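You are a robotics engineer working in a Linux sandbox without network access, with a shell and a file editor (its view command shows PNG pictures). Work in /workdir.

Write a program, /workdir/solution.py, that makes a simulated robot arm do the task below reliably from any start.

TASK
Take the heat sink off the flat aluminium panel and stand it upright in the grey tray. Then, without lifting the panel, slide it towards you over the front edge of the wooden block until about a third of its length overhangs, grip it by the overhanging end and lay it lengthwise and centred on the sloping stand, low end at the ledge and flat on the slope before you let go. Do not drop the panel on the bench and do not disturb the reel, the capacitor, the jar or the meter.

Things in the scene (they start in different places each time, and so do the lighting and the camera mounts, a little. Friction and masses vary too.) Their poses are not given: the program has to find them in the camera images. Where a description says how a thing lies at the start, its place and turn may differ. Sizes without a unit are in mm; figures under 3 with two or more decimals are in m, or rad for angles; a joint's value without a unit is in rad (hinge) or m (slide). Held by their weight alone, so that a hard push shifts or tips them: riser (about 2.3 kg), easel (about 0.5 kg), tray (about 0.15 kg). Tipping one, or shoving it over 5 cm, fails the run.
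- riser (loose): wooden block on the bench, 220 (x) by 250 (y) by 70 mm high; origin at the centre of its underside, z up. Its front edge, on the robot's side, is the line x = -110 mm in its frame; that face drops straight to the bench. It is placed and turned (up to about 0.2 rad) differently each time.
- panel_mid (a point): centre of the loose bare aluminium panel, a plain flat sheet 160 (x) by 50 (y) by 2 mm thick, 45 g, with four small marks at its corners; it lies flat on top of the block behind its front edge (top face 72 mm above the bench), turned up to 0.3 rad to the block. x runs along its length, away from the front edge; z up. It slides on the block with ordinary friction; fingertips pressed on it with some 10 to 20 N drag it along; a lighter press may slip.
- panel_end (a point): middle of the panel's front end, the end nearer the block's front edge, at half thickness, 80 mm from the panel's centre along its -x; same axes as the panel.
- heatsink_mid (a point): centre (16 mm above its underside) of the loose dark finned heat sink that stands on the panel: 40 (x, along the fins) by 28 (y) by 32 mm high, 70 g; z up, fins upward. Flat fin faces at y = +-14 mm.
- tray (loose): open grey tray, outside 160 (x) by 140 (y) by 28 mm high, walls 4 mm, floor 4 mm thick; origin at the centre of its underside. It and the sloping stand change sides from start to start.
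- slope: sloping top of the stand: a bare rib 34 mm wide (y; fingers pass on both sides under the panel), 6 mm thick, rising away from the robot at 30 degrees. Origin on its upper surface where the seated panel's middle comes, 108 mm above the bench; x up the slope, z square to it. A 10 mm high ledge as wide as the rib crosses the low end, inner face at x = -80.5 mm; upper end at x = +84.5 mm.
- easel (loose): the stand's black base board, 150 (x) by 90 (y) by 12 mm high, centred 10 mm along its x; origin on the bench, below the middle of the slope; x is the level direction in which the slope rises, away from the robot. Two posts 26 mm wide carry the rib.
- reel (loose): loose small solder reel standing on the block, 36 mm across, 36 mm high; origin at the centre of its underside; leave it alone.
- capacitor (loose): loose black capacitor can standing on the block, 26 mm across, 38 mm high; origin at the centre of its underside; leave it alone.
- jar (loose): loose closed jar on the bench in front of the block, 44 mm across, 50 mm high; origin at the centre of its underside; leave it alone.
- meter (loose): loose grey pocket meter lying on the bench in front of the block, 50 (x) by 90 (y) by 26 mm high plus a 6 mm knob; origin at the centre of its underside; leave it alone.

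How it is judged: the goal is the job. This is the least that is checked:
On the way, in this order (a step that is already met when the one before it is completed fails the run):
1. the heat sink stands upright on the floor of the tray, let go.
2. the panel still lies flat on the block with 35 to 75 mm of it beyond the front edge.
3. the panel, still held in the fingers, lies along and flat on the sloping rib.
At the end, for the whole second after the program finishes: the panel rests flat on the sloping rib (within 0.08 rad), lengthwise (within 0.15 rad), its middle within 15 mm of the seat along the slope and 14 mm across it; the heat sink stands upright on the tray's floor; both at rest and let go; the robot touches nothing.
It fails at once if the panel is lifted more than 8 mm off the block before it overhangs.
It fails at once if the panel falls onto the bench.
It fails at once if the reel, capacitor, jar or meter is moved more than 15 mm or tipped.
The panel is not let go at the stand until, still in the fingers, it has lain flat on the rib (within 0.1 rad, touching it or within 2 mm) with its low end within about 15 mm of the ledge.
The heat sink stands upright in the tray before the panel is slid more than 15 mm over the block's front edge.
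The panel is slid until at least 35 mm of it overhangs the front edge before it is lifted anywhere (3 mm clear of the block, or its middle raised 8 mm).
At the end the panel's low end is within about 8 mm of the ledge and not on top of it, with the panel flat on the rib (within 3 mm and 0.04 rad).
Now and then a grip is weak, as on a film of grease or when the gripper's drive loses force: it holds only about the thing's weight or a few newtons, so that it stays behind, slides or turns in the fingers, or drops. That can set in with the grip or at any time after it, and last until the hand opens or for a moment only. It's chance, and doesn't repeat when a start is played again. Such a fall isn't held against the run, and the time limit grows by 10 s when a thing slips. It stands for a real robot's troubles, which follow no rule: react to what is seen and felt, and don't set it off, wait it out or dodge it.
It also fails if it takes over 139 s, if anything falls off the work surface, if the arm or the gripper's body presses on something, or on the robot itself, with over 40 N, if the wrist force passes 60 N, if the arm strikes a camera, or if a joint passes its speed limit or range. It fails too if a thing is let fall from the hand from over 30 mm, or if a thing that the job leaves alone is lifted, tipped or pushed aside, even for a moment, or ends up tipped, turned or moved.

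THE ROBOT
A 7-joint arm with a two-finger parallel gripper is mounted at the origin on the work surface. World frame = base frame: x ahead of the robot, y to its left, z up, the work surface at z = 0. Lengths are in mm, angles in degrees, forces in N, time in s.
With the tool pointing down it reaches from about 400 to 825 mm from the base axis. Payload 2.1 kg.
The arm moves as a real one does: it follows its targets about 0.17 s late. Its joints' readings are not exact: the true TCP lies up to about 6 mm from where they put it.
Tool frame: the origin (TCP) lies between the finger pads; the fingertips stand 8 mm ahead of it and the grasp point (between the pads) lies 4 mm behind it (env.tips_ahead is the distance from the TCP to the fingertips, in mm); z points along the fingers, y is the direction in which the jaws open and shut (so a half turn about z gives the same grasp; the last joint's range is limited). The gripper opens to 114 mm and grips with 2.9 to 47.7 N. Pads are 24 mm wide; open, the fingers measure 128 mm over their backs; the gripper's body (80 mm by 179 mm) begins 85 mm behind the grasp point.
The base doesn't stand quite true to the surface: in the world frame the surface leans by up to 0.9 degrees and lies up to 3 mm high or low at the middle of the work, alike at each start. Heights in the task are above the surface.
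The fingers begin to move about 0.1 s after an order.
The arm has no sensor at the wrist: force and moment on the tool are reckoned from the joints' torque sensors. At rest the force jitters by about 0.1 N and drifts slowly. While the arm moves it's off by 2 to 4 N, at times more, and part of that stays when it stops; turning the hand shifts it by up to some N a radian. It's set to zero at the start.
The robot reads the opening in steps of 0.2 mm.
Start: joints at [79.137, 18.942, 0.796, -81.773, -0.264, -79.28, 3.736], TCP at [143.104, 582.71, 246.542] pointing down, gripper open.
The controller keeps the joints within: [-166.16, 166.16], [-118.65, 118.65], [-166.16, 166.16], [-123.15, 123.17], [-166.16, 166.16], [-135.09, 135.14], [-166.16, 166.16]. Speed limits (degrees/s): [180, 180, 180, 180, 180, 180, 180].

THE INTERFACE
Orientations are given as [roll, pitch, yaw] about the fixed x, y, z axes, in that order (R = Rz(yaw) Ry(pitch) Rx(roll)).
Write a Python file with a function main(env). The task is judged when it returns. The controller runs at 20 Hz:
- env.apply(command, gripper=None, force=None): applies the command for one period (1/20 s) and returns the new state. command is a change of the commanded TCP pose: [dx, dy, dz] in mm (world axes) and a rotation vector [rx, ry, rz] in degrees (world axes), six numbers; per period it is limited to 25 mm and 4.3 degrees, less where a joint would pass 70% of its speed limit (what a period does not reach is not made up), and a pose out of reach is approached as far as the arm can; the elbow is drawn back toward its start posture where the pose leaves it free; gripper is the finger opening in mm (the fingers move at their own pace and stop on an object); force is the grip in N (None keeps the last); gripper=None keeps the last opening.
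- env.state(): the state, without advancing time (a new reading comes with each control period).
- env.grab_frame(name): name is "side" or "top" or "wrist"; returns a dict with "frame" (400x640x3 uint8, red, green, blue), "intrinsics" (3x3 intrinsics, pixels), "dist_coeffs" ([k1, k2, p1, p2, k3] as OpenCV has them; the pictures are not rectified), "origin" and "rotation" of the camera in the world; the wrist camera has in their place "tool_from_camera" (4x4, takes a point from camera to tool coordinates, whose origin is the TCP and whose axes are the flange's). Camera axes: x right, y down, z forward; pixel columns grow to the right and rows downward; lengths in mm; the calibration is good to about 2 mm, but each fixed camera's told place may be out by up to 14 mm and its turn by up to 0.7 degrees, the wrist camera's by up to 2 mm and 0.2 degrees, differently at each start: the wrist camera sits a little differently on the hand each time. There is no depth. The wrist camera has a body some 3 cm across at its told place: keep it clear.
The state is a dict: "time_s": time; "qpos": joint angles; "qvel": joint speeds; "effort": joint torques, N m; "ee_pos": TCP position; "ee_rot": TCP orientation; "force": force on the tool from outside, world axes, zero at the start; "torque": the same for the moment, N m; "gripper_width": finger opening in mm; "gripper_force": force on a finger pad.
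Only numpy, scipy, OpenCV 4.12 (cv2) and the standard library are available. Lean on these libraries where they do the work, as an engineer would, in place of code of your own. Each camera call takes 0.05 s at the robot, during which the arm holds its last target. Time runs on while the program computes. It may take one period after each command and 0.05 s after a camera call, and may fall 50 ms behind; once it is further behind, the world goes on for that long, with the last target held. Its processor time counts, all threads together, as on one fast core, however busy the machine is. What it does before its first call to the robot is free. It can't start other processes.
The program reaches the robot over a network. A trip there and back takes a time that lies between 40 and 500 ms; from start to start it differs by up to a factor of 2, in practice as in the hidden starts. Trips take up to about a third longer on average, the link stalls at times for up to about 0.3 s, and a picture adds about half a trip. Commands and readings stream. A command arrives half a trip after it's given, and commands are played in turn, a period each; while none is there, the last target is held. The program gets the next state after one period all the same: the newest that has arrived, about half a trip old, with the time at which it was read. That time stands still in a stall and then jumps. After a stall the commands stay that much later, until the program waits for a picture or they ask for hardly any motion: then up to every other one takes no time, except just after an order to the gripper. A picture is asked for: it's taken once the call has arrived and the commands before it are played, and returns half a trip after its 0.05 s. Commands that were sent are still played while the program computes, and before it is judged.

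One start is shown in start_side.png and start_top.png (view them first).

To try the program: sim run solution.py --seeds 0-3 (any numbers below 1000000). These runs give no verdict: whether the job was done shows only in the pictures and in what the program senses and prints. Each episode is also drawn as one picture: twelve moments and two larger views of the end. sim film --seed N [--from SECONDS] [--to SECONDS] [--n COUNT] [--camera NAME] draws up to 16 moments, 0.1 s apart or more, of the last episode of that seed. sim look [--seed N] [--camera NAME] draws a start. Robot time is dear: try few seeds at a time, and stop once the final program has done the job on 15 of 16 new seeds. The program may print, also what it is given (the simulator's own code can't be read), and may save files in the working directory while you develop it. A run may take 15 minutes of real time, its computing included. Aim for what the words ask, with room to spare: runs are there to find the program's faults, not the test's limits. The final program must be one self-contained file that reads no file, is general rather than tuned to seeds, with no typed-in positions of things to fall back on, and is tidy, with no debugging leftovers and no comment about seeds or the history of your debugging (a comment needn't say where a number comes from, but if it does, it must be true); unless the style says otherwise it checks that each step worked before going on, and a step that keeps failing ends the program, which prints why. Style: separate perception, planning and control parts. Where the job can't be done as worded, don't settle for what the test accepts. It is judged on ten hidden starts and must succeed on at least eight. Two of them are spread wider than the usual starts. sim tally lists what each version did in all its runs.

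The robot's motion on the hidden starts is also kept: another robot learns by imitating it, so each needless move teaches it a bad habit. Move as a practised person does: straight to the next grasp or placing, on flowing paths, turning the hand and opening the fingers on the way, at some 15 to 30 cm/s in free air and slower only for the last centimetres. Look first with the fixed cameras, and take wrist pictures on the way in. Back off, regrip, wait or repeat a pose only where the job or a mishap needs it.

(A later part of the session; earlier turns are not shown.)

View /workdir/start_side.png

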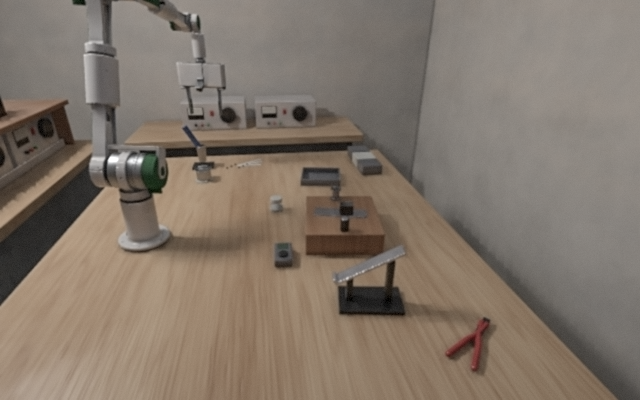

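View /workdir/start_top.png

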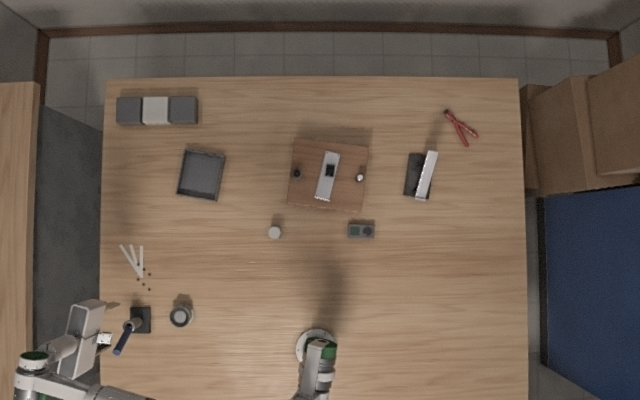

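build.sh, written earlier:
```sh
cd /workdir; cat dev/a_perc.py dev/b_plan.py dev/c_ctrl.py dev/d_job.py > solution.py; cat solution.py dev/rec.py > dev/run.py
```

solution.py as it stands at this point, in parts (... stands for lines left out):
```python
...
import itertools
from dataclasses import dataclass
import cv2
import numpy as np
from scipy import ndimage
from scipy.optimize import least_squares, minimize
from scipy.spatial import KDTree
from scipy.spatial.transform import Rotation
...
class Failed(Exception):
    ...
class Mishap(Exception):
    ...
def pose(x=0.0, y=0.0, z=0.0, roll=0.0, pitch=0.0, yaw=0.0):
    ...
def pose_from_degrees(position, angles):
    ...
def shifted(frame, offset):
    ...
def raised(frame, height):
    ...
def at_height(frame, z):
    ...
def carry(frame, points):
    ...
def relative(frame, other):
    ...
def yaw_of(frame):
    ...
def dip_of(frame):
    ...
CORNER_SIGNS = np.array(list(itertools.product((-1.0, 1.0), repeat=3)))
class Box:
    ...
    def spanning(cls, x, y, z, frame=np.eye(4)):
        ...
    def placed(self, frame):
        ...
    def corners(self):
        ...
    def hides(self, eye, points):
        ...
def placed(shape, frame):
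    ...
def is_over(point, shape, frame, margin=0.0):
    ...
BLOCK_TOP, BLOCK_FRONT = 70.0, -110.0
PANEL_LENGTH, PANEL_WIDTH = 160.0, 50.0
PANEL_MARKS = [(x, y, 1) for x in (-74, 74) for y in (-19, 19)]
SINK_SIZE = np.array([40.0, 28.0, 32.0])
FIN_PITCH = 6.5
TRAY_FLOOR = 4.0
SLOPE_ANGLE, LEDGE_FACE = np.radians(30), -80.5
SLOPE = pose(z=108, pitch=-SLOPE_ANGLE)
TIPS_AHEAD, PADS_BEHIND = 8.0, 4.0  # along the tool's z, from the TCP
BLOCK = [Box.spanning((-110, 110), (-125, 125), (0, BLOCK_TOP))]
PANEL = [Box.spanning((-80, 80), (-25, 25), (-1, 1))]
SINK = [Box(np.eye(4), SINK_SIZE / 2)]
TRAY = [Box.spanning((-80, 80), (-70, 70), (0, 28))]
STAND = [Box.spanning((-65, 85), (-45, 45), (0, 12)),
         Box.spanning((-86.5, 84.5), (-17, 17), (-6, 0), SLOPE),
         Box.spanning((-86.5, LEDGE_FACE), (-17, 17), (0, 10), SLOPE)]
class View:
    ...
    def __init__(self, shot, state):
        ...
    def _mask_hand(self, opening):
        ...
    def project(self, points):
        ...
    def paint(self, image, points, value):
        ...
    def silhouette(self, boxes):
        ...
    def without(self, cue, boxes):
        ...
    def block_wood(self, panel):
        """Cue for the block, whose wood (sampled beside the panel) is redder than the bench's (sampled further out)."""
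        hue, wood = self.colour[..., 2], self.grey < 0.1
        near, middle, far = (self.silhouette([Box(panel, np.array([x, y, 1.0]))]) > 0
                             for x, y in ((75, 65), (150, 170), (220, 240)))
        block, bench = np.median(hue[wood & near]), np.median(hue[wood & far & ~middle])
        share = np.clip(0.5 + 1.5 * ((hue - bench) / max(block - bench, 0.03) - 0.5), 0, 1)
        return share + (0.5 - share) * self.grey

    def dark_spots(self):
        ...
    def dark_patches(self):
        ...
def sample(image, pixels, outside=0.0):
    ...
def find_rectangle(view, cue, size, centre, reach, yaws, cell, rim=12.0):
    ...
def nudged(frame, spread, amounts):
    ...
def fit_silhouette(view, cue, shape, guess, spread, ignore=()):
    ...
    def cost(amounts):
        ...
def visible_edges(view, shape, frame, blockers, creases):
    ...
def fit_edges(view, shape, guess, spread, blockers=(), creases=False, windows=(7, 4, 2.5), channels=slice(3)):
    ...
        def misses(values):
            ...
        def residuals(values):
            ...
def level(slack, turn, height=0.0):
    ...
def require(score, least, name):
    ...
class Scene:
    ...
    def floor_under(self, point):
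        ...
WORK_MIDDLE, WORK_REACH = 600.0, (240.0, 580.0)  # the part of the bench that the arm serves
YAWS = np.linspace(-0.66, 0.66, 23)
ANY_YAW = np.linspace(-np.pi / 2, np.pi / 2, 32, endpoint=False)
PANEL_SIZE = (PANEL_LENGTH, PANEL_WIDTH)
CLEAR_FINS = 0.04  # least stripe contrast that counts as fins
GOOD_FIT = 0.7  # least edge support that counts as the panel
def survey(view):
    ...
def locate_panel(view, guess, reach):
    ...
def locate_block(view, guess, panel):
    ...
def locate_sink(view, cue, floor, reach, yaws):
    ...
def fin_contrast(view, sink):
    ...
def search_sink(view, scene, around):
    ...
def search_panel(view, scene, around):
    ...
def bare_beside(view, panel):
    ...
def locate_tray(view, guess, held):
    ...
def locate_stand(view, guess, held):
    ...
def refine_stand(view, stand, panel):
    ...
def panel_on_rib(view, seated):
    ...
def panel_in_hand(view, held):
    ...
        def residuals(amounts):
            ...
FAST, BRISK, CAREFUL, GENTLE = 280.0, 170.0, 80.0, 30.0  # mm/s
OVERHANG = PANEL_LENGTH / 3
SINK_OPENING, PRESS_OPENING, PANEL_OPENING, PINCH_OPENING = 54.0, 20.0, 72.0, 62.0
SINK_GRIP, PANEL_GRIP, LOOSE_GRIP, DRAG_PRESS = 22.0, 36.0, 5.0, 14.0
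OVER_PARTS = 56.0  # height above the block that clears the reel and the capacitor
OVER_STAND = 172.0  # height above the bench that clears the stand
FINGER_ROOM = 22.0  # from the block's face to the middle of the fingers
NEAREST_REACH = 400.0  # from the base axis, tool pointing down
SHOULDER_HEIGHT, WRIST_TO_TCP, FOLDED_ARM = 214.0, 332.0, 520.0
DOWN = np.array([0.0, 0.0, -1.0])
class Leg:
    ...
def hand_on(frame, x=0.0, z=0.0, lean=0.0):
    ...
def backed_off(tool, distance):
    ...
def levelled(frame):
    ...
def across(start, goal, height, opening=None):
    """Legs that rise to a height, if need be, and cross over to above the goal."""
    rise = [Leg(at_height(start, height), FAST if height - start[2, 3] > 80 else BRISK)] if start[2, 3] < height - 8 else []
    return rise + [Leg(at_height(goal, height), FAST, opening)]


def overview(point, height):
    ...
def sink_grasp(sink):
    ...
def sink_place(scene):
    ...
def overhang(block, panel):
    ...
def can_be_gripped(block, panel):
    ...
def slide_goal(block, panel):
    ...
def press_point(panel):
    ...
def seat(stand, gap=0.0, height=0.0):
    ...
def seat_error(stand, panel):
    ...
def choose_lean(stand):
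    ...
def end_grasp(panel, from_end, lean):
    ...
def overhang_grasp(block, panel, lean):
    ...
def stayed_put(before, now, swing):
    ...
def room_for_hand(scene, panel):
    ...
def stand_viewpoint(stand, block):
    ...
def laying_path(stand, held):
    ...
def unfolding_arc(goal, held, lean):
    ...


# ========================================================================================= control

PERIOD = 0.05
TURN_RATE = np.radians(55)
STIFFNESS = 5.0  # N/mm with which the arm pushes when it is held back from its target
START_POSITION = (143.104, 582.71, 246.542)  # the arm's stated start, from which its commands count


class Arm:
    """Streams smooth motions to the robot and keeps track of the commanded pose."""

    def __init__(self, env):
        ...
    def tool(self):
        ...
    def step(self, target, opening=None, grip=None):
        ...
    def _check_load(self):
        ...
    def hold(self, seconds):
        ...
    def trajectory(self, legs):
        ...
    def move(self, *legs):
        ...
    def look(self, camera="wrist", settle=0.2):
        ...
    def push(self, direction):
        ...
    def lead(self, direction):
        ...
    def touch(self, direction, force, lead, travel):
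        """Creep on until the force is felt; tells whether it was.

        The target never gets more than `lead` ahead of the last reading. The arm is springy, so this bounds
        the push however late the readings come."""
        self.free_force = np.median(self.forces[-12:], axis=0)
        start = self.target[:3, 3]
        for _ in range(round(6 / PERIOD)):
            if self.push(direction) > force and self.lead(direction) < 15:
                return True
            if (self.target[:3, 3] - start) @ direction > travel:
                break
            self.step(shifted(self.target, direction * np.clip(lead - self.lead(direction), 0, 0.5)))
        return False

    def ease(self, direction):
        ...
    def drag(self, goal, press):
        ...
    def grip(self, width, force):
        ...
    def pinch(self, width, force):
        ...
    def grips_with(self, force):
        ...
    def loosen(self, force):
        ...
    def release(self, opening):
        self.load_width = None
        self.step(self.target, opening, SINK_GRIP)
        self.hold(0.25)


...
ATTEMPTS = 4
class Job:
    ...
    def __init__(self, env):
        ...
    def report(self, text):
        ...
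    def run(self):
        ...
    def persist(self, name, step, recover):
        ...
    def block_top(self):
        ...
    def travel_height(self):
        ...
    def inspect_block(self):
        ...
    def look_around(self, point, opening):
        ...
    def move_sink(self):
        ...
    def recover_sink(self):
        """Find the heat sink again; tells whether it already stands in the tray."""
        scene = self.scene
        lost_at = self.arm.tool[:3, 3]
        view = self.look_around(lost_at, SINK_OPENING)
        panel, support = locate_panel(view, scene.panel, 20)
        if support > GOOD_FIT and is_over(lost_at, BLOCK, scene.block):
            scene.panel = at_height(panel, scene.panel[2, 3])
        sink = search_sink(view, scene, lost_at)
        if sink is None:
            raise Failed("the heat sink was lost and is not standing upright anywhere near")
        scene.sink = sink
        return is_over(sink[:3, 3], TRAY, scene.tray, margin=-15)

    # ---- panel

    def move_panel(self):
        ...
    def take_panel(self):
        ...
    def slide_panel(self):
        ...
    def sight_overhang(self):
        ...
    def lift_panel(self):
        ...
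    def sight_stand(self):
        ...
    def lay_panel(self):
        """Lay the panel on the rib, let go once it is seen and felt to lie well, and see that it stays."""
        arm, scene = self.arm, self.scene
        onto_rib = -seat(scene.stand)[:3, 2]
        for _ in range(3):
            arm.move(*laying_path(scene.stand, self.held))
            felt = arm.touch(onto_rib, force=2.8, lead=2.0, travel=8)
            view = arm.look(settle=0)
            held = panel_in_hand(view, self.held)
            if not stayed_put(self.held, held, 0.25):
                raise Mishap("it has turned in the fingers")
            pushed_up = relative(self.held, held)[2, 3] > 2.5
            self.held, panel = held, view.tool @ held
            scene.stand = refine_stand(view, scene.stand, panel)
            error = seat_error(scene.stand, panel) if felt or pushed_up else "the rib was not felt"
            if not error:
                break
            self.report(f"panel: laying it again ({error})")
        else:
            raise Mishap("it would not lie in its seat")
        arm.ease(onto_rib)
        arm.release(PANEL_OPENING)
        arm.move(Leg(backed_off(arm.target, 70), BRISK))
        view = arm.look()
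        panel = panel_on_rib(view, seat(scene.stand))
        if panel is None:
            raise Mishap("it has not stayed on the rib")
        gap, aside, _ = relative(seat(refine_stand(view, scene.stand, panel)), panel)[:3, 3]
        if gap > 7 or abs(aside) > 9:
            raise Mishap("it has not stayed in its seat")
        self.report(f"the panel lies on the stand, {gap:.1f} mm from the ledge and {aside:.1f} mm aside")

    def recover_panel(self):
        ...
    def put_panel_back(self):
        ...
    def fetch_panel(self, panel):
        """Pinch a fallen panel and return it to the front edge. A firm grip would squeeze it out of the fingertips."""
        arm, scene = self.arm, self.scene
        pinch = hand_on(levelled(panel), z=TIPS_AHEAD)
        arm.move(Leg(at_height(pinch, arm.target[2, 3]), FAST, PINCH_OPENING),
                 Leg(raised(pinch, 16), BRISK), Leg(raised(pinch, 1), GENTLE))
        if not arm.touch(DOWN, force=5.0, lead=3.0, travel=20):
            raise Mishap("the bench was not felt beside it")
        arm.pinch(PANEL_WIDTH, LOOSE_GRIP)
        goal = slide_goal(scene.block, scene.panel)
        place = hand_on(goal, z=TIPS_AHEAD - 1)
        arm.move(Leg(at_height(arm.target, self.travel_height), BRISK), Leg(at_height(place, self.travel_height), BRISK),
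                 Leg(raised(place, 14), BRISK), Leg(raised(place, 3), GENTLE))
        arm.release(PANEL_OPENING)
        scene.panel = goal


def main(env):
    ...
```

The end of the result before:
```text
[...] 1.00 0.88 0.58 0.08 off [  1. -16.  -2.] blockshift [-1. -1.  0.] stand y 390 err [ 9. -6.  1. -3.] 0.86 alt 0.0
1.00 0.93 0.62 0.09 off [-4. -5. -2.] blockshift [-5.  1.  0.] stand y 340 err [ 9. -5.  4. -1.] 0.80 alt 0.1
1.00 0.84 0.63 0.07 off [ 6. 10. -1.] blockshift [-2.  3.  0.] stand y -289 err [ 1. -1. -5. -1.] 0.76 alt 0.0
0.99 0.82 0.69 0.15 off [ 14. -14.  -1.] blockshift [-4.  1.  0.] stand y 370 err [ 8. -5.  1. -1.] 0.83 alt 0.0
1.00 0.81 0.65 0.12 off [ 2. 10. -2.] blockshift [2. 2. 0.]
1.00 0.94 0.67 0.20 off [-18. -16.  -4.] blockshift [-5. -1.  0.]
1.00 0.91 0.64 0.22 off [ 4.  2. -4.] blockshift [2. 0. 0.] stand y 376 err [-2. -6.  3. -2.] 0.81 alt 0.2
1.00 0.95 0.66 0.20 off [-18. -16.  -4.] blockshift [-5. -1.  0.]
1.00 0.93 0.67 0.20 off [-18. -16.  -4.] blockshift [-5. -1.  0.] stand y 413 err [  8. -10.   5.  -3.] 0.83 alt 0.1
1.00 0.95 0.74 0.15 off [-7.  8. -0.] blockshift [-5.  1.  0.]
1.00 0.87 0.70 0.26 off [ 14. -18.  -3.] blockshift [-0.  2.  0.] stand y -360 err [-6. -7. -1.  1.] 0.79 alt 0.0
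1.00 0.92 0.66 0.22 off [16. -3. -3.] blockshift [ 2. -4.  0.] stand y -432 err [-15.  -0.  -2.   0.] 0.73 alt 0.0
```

```bash
cd /workdir; python3 - <<'E'
s=open('dev/c_ctrl.py').read()
s=s.replace('''            if self.push(direction) > force and self.lead(direction) < 15:
                return True''','''            arriving = self.lead(direction) > 6  # the force reading is noisy while the arm still brakes
            if self.push(direction) > force + 6 * arriving:
                return True''')
s=s.replace("opening, SINK_GRIP)","opening, OPENING_FORCE)").replace("START_POSITION = (","OPENING_FORCE = 20.0\nSTART_POSITION = (")
open('dev/c_ctrl.py','w').write(s)
s=open('dev/d_job.py').read()
s=s.replace("felt = arm.touch(onto_rib","arm.touch(onto_rib")
s=s.replace('''            pushed_up = relative(self.held, held)[2, 3] > 2.5
''','''            resting = arm.push(onto_rib) > 1.5 or relative(self.held, held)[2, 3] > 2.5  # a weak grip gives way
''').replace("if felt or pushed_up else","if resting else")
s=s.replace('''        arm.move(Leg(at_height(arm.target, self.travel_height), BRISK), Leg(at_height(place, self.travel_height), BRISK),
                 Leg(raised(place, 14), BRISK), Leg(raised(place, 3), GENTLE))''','''        arm.move(*(Leg(at_height(frame, self.travel_height), BRISK) for frame in (arm.target, place)),
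                 Leg(raised(place, 14), BRISK), Leg(raised(place, 3), GENTLE))''')
s=s.replace('''        scene.sink = sink
        return is_over(sink[:3, 3], TRAY, scene.tray, margin=-15)''','''        scene.sink = sink
        in_tray = is_over(sink[:3, 3], TRAY, scene.tray, margin=-15)
        if in_tray:
            self.report("the heat sink is found standing in the tray")
        return in_tray''')
open('dev/d_job.py','w').write(s)
s=open('dev/b_plan.py').read()
s=s.replace('''    rise = [Leg(at_height(start, height), FAST if height - start[2, 3] > 80 else BRISK)] if start[2, 3] < height - 8 else []
''','''    climb = height - start[2, 3]
    rise = [Leg(raised(start, climb), FAST if climb > 80 else BRISK)] if climb > 8 else []
''')
open('dev/b_plan.py','w').write(s)
s=open('dev/a_perc.py').read()
s=s.replace('''"""Cue for the block, whose wood (sampled beside the panel) is redder than the bench's (sampled further out)."""''','''"""Cue for the block, whose wood (sampled beside the panel) is redder than the bench's further out."""''')
open('dev/a_perc.py','w').write(s)
E
sh dev/build.sh; awk 'length>120{print FILENAME": "FNR}' solution.py; cat solution.py | sed -n 1,470p
```

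```text
"""Heat sink into the tray; panel slid over the block's edge, gripped and laid on the sloping stand.

Lengths are in mm, angles in rad, forces in N. A pose is a 4x4 matrix.
The file has four parts: geometry, perception, planning and control; Job at the end ties them together.
"""
import itertools
from dataclasses import dataclass

import cv2
import numpy as np
from scipy import ndimage
from scipy.optimize import least_squares, minimize
from scipy.spatial import KDTree
from scipy.spatial.transform import Rotation

cv2.setNumThreads(1)


class Failed(Exception):
    """The job cannot go on."""


class Mishap(Exception):
    """A step went wrong in a way that may be put right."""


# ======================================================================================== geometry

def pose(x=0.0, y=0.0, z=0.0, roll=0.0, pitch=0.0, yaw=0.0):
    out = np.eye(4)
    out[:3, :3] = Rotation.from_euler("xyz", [roll, pitch, yaw]).as_matrix()
    out[:3, 3] = x, y, z
    return out


def pose_from_degrees(position, angles):
    return pose(*position, *np.radians(angles))


def shifted(frame, offset):
    """The pose moved by an offset in world axes."""
    out = frame.copy()
    out[:3, 3] += offset
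    return out


def raised(frame, height):
    return shifted(frame, (0, 0, height))


def at_height(frame, z):
    return raised(frame, z - frame[2, 3])


def carry(frame, points):
    """Points given in a frame, expressed in its parent."""
    return np.asarray(points, float) @ frame[:3, :3].T + frame[:3, 3]


def relative(frame, other):
    return np.linalg.solve(frame, other)


def yaw_of(frame):
    return np.arctan2(frame[1, 0], frame[0, 0])


def dip_of(frame):
    """Angle by which the frame's x axis is turned down about its y axis."""
    return np.arctan2(-frame[2, 0], frame[2, 2])


CORNER_SIGNS = np.array(list(itertools.product((-1.0, 1.0), repeat=3)))


@dataclass
class Box:
    frame: np.ndarray
    half: np.ndarray

    @classmethod
    def spanning(cls, x, y, z, frame=np.eye(4)):
        limits = np.array([x, y, z], float)
        return cls(frame @ pose(*limits.mean(1)), np.diff(limits)[:, 0] / 2)

    def placed(self, frame):
        return Box(frame @ self.frame, self.half)

    def corners(self):
        return carry(self.frame, CORNER_SIGNS * self.half)

    def hides(self, eye, points):
        """Which points are behind or inside the box, seen from the eye."""
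        inverse = np.linalg.inv(self.frame)
        start = carry(inverse, eye)
        ray = carry(inverse, points) - start + 1e-9
        half = self.half - 0.1
        near, far = np.sort([(-half - start) / ray, (half - start) / ray], axis=0)
        return near.max(1) < np.minimum(far.min(1), 1.0)


def placed(shape, frame):
    return [box.placed(frame) for box in shape]


def is_over(point, shape, frame, margin=0.0):
    """Whether a point lies within the footprint of a level, box-shaped thing."""
    local = carry(np.linalg.inv(frame), point)
    return bool(np.all(abs(local[:2]) < shape[0].half[:2] + margin))


# The things, as boxes. Origins: the middle of the underside; for the panel and the heat sink their centre.
BLOCK_TOP, BLOCK_FRONT = 70.0, -110.0
PANEL_LENGTH, PANEL_WIDTH = 160.0, 50.0
PANEL_MARKS = [(x, y, 1) for x in (-74, 74) for y in (-19, 19)]
SINK_SIZE = np.array([40.0, 28.0, 32.0])
FIN_PITCH = 6.5
TRAY_FLOOR = 4.0
SLOPE_ANGLE, LEDGE_FACE = np.radians(30), -80.5
SLOPE = pose(z=108, pitch=-SLOPE_ANGLE)

TIPS_AHEAD, PADS_BEHIND = 8.0, 4.0  # along the tool's z, from the TCP

BLOCK = [Box.spanning((-110, 110), (-125, 125), (0, BLOCK_TOP))]
PANEL = [Box.spanning((-80, 80), (-25, 25), (-1, 1))]
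SINK = [Box(np.eye(4), SINK_SIZE / 2)]
TRAY = [Box.spanning((-80, 80), (-70, 70), (0, 28))]
STAND = [Box.spanning((-65, 85), (-45, 45), (0, 12)),
         Box.spanning((-86.5, 84.5), (-17, 17), (-6, 0), SLOPE),
         Box.spanning((-86.5, LEDGE_FACE), (-17, 17), (0, 10), SLOPE)]


# ====================================================================================== perception

class View:
    """One picture with its calibration and the colour cues that tell the things from the wood."""

    def __init__(self, shot, state):
        self.matrix, self.distortion = shot["intrinsics"], shot["dist_coeffs"]
        self.tool = pose_from_degrees(state["ee_pos"], state["ee_rot"])
        red, green, blue = cv2.split(cv2.GaussianBlur(shot["frame"].astype(np.float32), (0, 0), 0.7))
        self.clear = np.ones(red.shape, np.float32)
        if "tool_from_camera" in shot:
            self.camera = self.tool @ shot["tool_from_camera"]
            self._mask_hand(state["gripper_width"])
        else:
            self.camera = pose_from_degrees(shot["origin"], shot["rotation"])
        self.light = np.log((red + green + blue) / 3 + 20)
        warmth = (red - blue) / (red + blue + 50)
        hue = np.log((red + 4) / (green + 4)) - 0.5 * np.log((red + 4) / (blue + 4))
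        self.colour = cv2.merge([self.light, 4 * warmth, 4 * hue])
        thinned = warmth[::4, ::4]
        wood_warmth = min(float(np.median(thinned[thinned > 0.11])), 0.18)
        self.grey = np.clip((0.82 - warmth / wood_warmth) / 0.35, 0, 1)

    def _mask_hand(self, opening):
        """Blank out the fingers and the gripper's body."""
        inner = opening / 2 - 1.5
        for side in (-1, 1):
            tip = [(x, side * y, 9) for x in (-14, 14) for y in (inner, inner + 9)]
            root = [(x, side * y, -70) for x in (-14, 14) for y in (inner + 4, inner + 20)]
            carriage = [(x, side * y, z) for x in (0, 14) for y in (inner + 4, inner + 52) for z in (-76, -90)]
            for part in (tip + root, carriage):
                self.paint(self.clear, carry(self.tool, part), 0.0)
        body_row = self.project(carry(self.tool, (15, 0, -89)))[1]
        self.clear[int(body_row):] = 0

    def project(self, points):
        local = (points - self.camera[:3, 3]) @ self.camera[:3, :3]
        x, y = np.moveaxis(np.clip(local[..., :2] / np.maximum(local[..., 2:], 1.0), -1.4, 1.4), -1, 0)
        k1, k2, p1, p2, k3 = self.distortion
        r2 = x * x + y * y
        radial = 1 + r2 * (k1 + r2 * (k2 + r2 * k3))
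        bent = np.stack([x * radial + 2 * p1 * x * y + p2 * (r2 + 2 * x * x),
                         y * radial + 2 * p2 * x * y + p1 * (r2 + 2 * y * y)], -1)
        return bent * np.diag(self.matrix)[:2] + self.matrix[:2, 2]

    def paint(self, image, points, value):
        hull = cv2.convexHull(np.int32(self.project(points) * 16))
        cv2.fillConvexPoly(image, hull, value, shift=4)

    def silhouette(self, boxes):
        mask = np.zeros(self.clear.shape, np.uint8)
        for box in boxes:
            self.paint(mask, box.corners(), 1)
        return mask

    def without(self, cue, boxes):
        return cue * (1 - self.silhouette(boxes))

    def block_wood(self, panel):
        """Cue for the block, whose wood (sampled beside the panel) is redder than the bench's further out."""
        hue, wood = self.colour[..., 2], self.grey < 0.1
        near, middle, far = (self.silhouette([Box(panel, np.array([x, y, 1.0]))]) > 0
                             for x, y in ((75, 65), (150, 170), (220, 240)))
        block, bench = np.median(hue[wood & near]), np.median(hue[wood & far & ~middle])
        share = np.clip(0.5 + 1.5 * ((hue - bench) / max(block - bench, 0.03) - 0.5), 0, 1)
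        return share + (0.5 - share) * self.grey

    def dark_spots(self):
        """Pixel centres of the small round spots that are darker than all around them."""
        rings = [cv2.circle(np.zeros((2 * r + 1, 2 * r + 1), np.uint8), (r, r), r, 1) for r in (4, 8)]
        depth = (np.max([cv2.erode(self.light, ring) for ring in rings], axis=0) - self.light) * self.clear
        labels, count = ndimage.label(depth > 0.09)
        index = np.arange(1, count + 1)
        distinct = index[ndimage.sum_labels(depth, labels, index) > 1.0]
        return np.reshape(ndimage.center_of_mass(depth, labels, distinct), (-1, 2))[:, ::-1]

    def dark_patches(self):
        """Cue for small things that are darker than their surroundings and not of wood."""
        solid = cv2.blur(cv2.morphologyEx(self.light, cv2.MORPH_OPEN, np.ones((5, 5))), (3, 3))
        depth = cv2.morphologyEx(solid, cv2.MORPH_BLACKHAT, np.ones((75, 75)))
        return np.clip(depth / 0.9, 0, 1) * (0.3 + 0.7 * self.grey)


def sample(image, pixels, outside=0.0):
    return cv2.remap(image, pixels.astype(np.float32), None, cv2.INTER_LINEAR, borderValue=outside)


def find_rectangle(view, cue, size, centre, reach, yaws, cell, rim=12.0):
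    """Search the level plane through the centre for a rectangle that has the cue inside and not around it.

    Returns its pose and that contrast, 0 to 1."""
    margin = int((np.hypot(*size) / 2 + rim) / cell)
    xs, ys = (c + cell * np.arange(-int(r / cell) - margin, int(r / cell) + margin + 1) for c, r in zip(centre, reach))
    pixels = view.project(np.stack(np.broadcast_arrays(xs[:, None], ys, centre[2]), -1))
    plan = sample(0.4 + (cue - 0.4) * view.clear, pixels, outside=0.4)
    y = cell * np.arange(-margin, margin + 1)
    x = y[:, None]
    matches = []
    for yaw in yaws:
        beyond = np.maximum(abs(x * np.cos(yaw) + y * np.sin(yaw)) - size[0] / 2,
                            abs(y * np.cos(yaw) - x * np.sin(yaw)) - size[1] / 2)
        body = np.clip(0.5 - beyond / cell, 0, 1)
        ring = np.clip(0.5 - (beyond - rim) / cell, 0, 1) - body
        template = np.float32(body / body.sum() - ring / ring.sum())
        _, score, _, (col, row) = cv2.minMaxLoc(cv2.matchTemplate(plan, template, cv2.TM_CCORR))
        matches.append((score, xs[row + margin], ys[col + margin], yaw))
    score, x, y, yaw = max(matches)
    return pose(x, y, centre[2], yaw=yaw), score


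def nudged(frame, spread, amounts):
    """The pose changed in its own axes; spread is x, y, z, roll, pitch, yaw, with zero for what is fixed."""
    change = np.array(spread, float)
    change[change > 0] *= amounts
    return frame @ pose(*change)


def fit_silhouette(view, cue, shape, guess, spread, ignore=()):
    """Move a shape until its silhouette covers the cue best: rough, but forgiving of a poor guess."""
    gain = view.without((2 * cue - 1) * view.clear, ignore)

    def cost(amounts):
        mask = view.silhouette(placed(shape, nudged(guess, spread, amounts)))
        return -cv2.mean(gain, mask)[0] * cv2.countNonZero(mask)

    count = np.count_nonzero(spread)
    options = dict(initial_simplex=np.vstack([np.eye(count), np.full(count, -0.4)]), xatol=0.03, fatol=5, maxfev=200)
    return nudged(guess, spread, minimize(cost, np.zeros(count), method="Nelder-Mead", options=options).x)


def visible_edges(view, shape, frame, blockers, creases):
    """Points along the shape's visible edges (in its own frame) with their pixels and the edges' directions there."""
    eye = view.camera[:3, 3]
    points, directions = [], []
    for box in shape:
        seen_from = carry(np.linalg.inv(frame @ box.frame), eye)
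        for axis, signs in itertools.product(range(3), itertools.product((-1, 1), repeat=2)):
            others = [k for k in range(3) if k != axis]
            facing = sum(s * seen_from[k] > box.half[k] for k, s in zip(others, signs))
            if box.half[axis] < 8 or facing == 0 or (facing == 2 and not creases):
                continue
            local = np.zeros((int(np.clip(box.half[axis] / 2, 10, 30)), 3))
            local[:, others] = signs * box.half[others]
            local[:, axis] = np.linspace(-1, 1, len(local)) * (box.half[axis] - 3)
            points.append(carry(box.frame, local))
            directions.append(np.tile(box.frame[:3, axis], (len(local), 1)))
    points, directions = np.vstack(points), np.vstack(directions)
    world = carry(frame, points)
    pixels = view.project(world)
    tangents = view.project(carry(frame, points + directions)) - pixels
    tangents /= np.linalg.norm(tangents, axis=1, keepdims=True) + 1e-9
    keep = np.ones(len(points), bool)
    for offset in ((4, 0), (-4, 0), (0, 4), (0, -4)):
        keep &= sample(view.clear, pixels[None] + offset)[0] > 0.99
    for box in placed(shape, frame) + list(blockers):
        keep &= ~box.hides(eye, world)
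    return points[keep], pixels[keep], tangents[keep]


def fit_edges(view, shape, guess, spread, blockers=(), creases=False, windows=(7, 4, 2.5), channels=slice(3)):
    """Refine a pose by matching the shape's edges to the picture's; spread is how far the guess may be out.

    Returns the pose and the share of the visible edge points that have an edge in the picture."""
    amounts, support = np.zeros(np.count_nonzero(spread)), 0.0
    for window in windows:
        points, pixels, tangents = visible_edges(view, shape, nudged(guess, spread, amounts), blockers, creases)
        if len(points) < 12:
            return guess, 0.0
        normals = tangents[:, ::-1] * (1, -1)
        steps = np.arange(-window - 1, window + 1.01, 0.25)
        lines = pixels[:, None] + steps[:, None] * normals[:, None]
        profile = np.mean([sample(view.colour, lines + s * tangents[:, None]) for s in (-2, -1, 0, 1, 2)], axis=0)
        contrast = np.linalg.norm(profile[:, 8:, channels] - profile[:, :-8, channels], axis=2)
        steps = steps[4:-4]
        peak = np.argmax(contrast * (1 - 0.4 * (steps / window) ** 2), axis=1)
        strength = contrast[np.arange(len(peak)), peak]
        crest = np.clip(contrast - 0.7 * strength[:, None], 0, None) * (abs(steps - steps[peak, None]) <= 1.5)
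        targets = pixels + normals * ((crest @ steps) / (crest.sum(1) + 1e-9))[:, None]
        weights = np.clip(strength / 0.25, 0, 1)

        def misses(values):
            return np.sum((view.project(carry(nudged(guess, spread, values), points)) - targets) * normals, axis=1)

        def residuals(values):
            scaled = misses(values) / (window / 5)
            return np.r_[weights * np.sign(scaled) * np.sqrt(np.log1p(scaled ** 2)), values]

        amounts = least_squares(residuals, amounts, max_nfev=8, xtol=1e-3).x
        support = np.mean((abs(misses(amounts)) < 1.3) & (strength > 0.07))
    return nudged(guess, spread, amounts), support


def level(slack, turn, height=0.0):
    """Spread for a thing that stands level."""
    return slack, slack, height, 0, 0, turn


def require(score, least, name):
    if score < least:
        raise Failed(f"cannot make out the {name} (score {score:.2f})")


@dataclass
class Scene:
    block: np.ndarray
    panel: np.ndarray
    tray: np.ndarray
    stand: np.ndarray
    sink: np.ndarray = None

    def floor_under(self, point):
        """Height of the surface on which a thing at this place would stand."""
        if is_over(point, PANEL, self.panel):
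            return self.panel[2, 3] + 1
        if is_over(point, BLOCK, self.block):
            return self.panel[2, 3] - 1
        if is_over(point, TRAY, self.tray):
            return self.tray[2, 3] + TRAY_FLOOR
        return self.panel[2, 3] - 1 - BLOCK_TOP


WORK_MIDDLE, WORK_REACH = 600.0, (240.0, 580.0)  # the part of the bench that the arm serves
YAWS = np.linspace(-0.66, 0.66, 23)
ANY_YAW = np.linspace(-np.pi / 2, np.pi / 2, 32, endpoint=False)
PANEL_SIZE = (PANEL_LENGTH, PANEL_WIDTH)
CLEAR_FINS = 0.04  # least stripe contrast that counts as fins
GOOD_FIT = 0.7  # least edge support that counts as the panel


def survey(view):
    """Rough poses of the large things from the top camera."""
    panel, score = find_rectangle(view, view.grey, PANEL_SIZE, (WORK_MIDDLE, 0, BLOCK_TOP + 1), (240, 300), YAWS, 4)
    require(score, 0.4, "panel")
    block, score = find_rectangle(view, view.block_wood(panel), (220, 250), panel[:3, 3] - (0, 0, 1), (60, 60), YAWS, 4)
    require(score, 0.2, "block")
    block, _ = fit_edges(view, BLOCK, at_height(block, 0), level(4, 0.04), windows=(2, 1.5))
    grey = view.without(view.grey, placed(BLOCK, block))
    tray, score = find_rectangle(view, grey, (160, 140), (WORK_MIDDLE, 0, 24), WORK_REACH, YAWS, 6)
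    require(score, 0.4, "tray")
    tray = fit_silhouette(view, grey, TRAY, at_height(tray, 0), level(5, 0.05))
    other_side = (WORK_MIDDLE - 30, 370 * np.sign(block[1, 3] - tray[1, 3]), 12)
    stand, score = find_rectangle(view, grey, (150, 90), other_side, (200, 220), YAWS, 6)
    require(score, 0.3, "stand")
    stand = fit_silhouette(view, grey, STAND, at_height(stand, 0) @ pose(x=-10), level(12, 0.15))
    return Scene(block, panel, tray, stand)


def locate_panel(view, guess, reach):
    """The panel lying level near a guess."""
    turns = yaw_of(guess) + np.linspace(-0.24, 0.24, 13)
    found, _ = find_rectangle(view, view.grey, PANEL_SIZE, guess[:3, 3], (reach, reach), turns, 2)
    return fit_edges(view, PANEL, found, level(4, 0.04, 4))


def locate_block(view, guess, panel):
    """The block under the panel."""
    guess = at_height(guess, panel[2, 3] - 1 - BLOCK_TOP)
    return fit_edges(view, BLOCK, guess, level(5, 0.04, 3), placed(PANEL, panel), windows=(10, 5, 3))


def locate_sink(view, cue, floor, reach, yaws):
    """The heat sink near a point of the surface it stands on, and how well it stands out."""
    found, score = find_rectangle(view, cue, SINK_SIZE[:2], floor + (0, 0, 20), reach, yaws, 1.5, rim=7)
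    sink, _ = fit_edges(view, SINK, at_height(found, floor[2] + SINK_SIZE[2] / 2), level(3, 0.1), windows=(5, 3))
    return sink, score


def fin_contrast(view, sink):
    """Depth of the stripes that the fins of an upright heat sink show from above."""
    along, across = np.meshgrid(np.linspace(-14, 14, 15), np.arange(-9.75, 9.7, 0.5), indexing="ij")
    top = np.stack([along, across, np.full_like(along, SINK_SIZE[2] / 2)], -1)
    rows = sample(view.light, view.project(carry(sink, top)))
    waves = np.exp(2j * np.pi * across / FIN_PITCH)
    return np.mean(abs(np.mean(rows * waves, axis=1)))


def search_sink(view, scene, around):
    """The heat sink wherever it stands upright near a point, or None."""
    best, best_fins = None, CLEAR_FINS
    top = scene.panel[2, 3]
    for z in (top, top - BLOCK_TOP):
        cue = view.dark_patches()
        for _ in range(4):
            sink, score = locate_sink(view, cue, np.r_[around[:2], z], (130, 150), ANY_YAW[::2])
            cue = view.without(cue, [Box(sink, SINK[0].half + 4)])
            floor = scene.floor_under(sink[:3, 3])
            if score < 0.2 or abs(floor - z) > 20:
                continue
            sink, _ = locate_sink(view, view.dark_patches(), np.r_[sink[:2, 3], floor], (8, 8), ANY_YAW)
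            if fin_contrast(view, sink) > best_fins:
                best, best_fins = sink, fin_contrast(view, sink)
    return best


def search_panel(view, scene, around):
    """The panel wherever it lies about level near a point, on the block or the bench, or None."""
    grey = view.without(view.grey, placed(STAND, scene.stand) + placed(TRAY, scene.tray))
    fits = []
    for z in (scene.panel[2, 3], scene.panel[2, 3] - BLOCK_TOP):
        found, _ = find_rectangle(view, grey, PANEL_SIZE, np.r_[around[:2], z], (200, 200), ANY_YAW, 3)
        fits.append(fit_edges(view, PANEL, found, (5, 5, 6, 0.005, 0.03, 0.06), windows=(9, 5, 3, 2.5)))
    panel, support = max(fits, key=lambda fit: fit[1])
    return panel if support > GOOD_FIT else None


def bare_beside(view, panel):
    """Whether there is only wood where the fingertips would come down beside the panel."""
    spots = [Box.spanning((-16, 16), sorted((side * 29, side * 44)), (-1, 0), panel) for side in (-1, 1)]
    return all(cv2.mean(view.grey, view.silhouette([spot]))[0] < 0.25 for spot in spots)


def locate_tray(view, guess, held):
    """The tray, seen past the heat sink in the hand. Only colour counts: the rim's inner edge is the brighter one."""
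    cover = [Box(held, SINK[0].half + 5)]
    tray = fit_silhouette(view, view.grey, TRAY, guess, level(10, 0.08, 5), cover)
    return fit_edges(view, TRAY, tray, level(4, 0.04, 5), cover, windows=(5, 3), channels=slice(1, 2))


def locate_stand(view, guess, held):
    """The stand, seen past the panel in the hand."""
    cover = [Box(held, PANEL[0].half + 2)]
    stand = fit_silhouette(view, view.grey, STAND, guess, level(12, 0.1), cover)
    return fit_edges(view, STAND, stand, (4, 4, 4, 0.006, 0.006, 0.04), cover, creases=True)


def refine_stand(view, stand, panel):
    """The stand from what shows of it around the panel lying on it."""
    cover = [Box(panel, PANEL[0].half + 0.8)]
    return fit_edges(view, STAND, stand, (2, 2, 1, 0, 0, 0.01), cover, windows=(6, 3))[0]


def panel_on_rib(view, seated):
    """The panel lying on the rib, or None. The rib's edges look like the panel's, so this goes by the corner marks."""
    shifts = np.stack(np.meshgrid(np.arange(-12, 36.0), np.arange(-16, 17.0), 0.0), -1).reshape(-1, 1, 1, 3)
    spot = np.array([(0, 0, 0), (4, 0, 0), (-4, 0, 0), (0, 4, 0), (0, -4, 0)])
    matches = []
    for yaw in np.linspace(-0.15, 0.15, 21):
        points = carry(seated, shifts + carry(pose(yaw=yaw), PANEL_MARKS)[:, None] + spot)
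```

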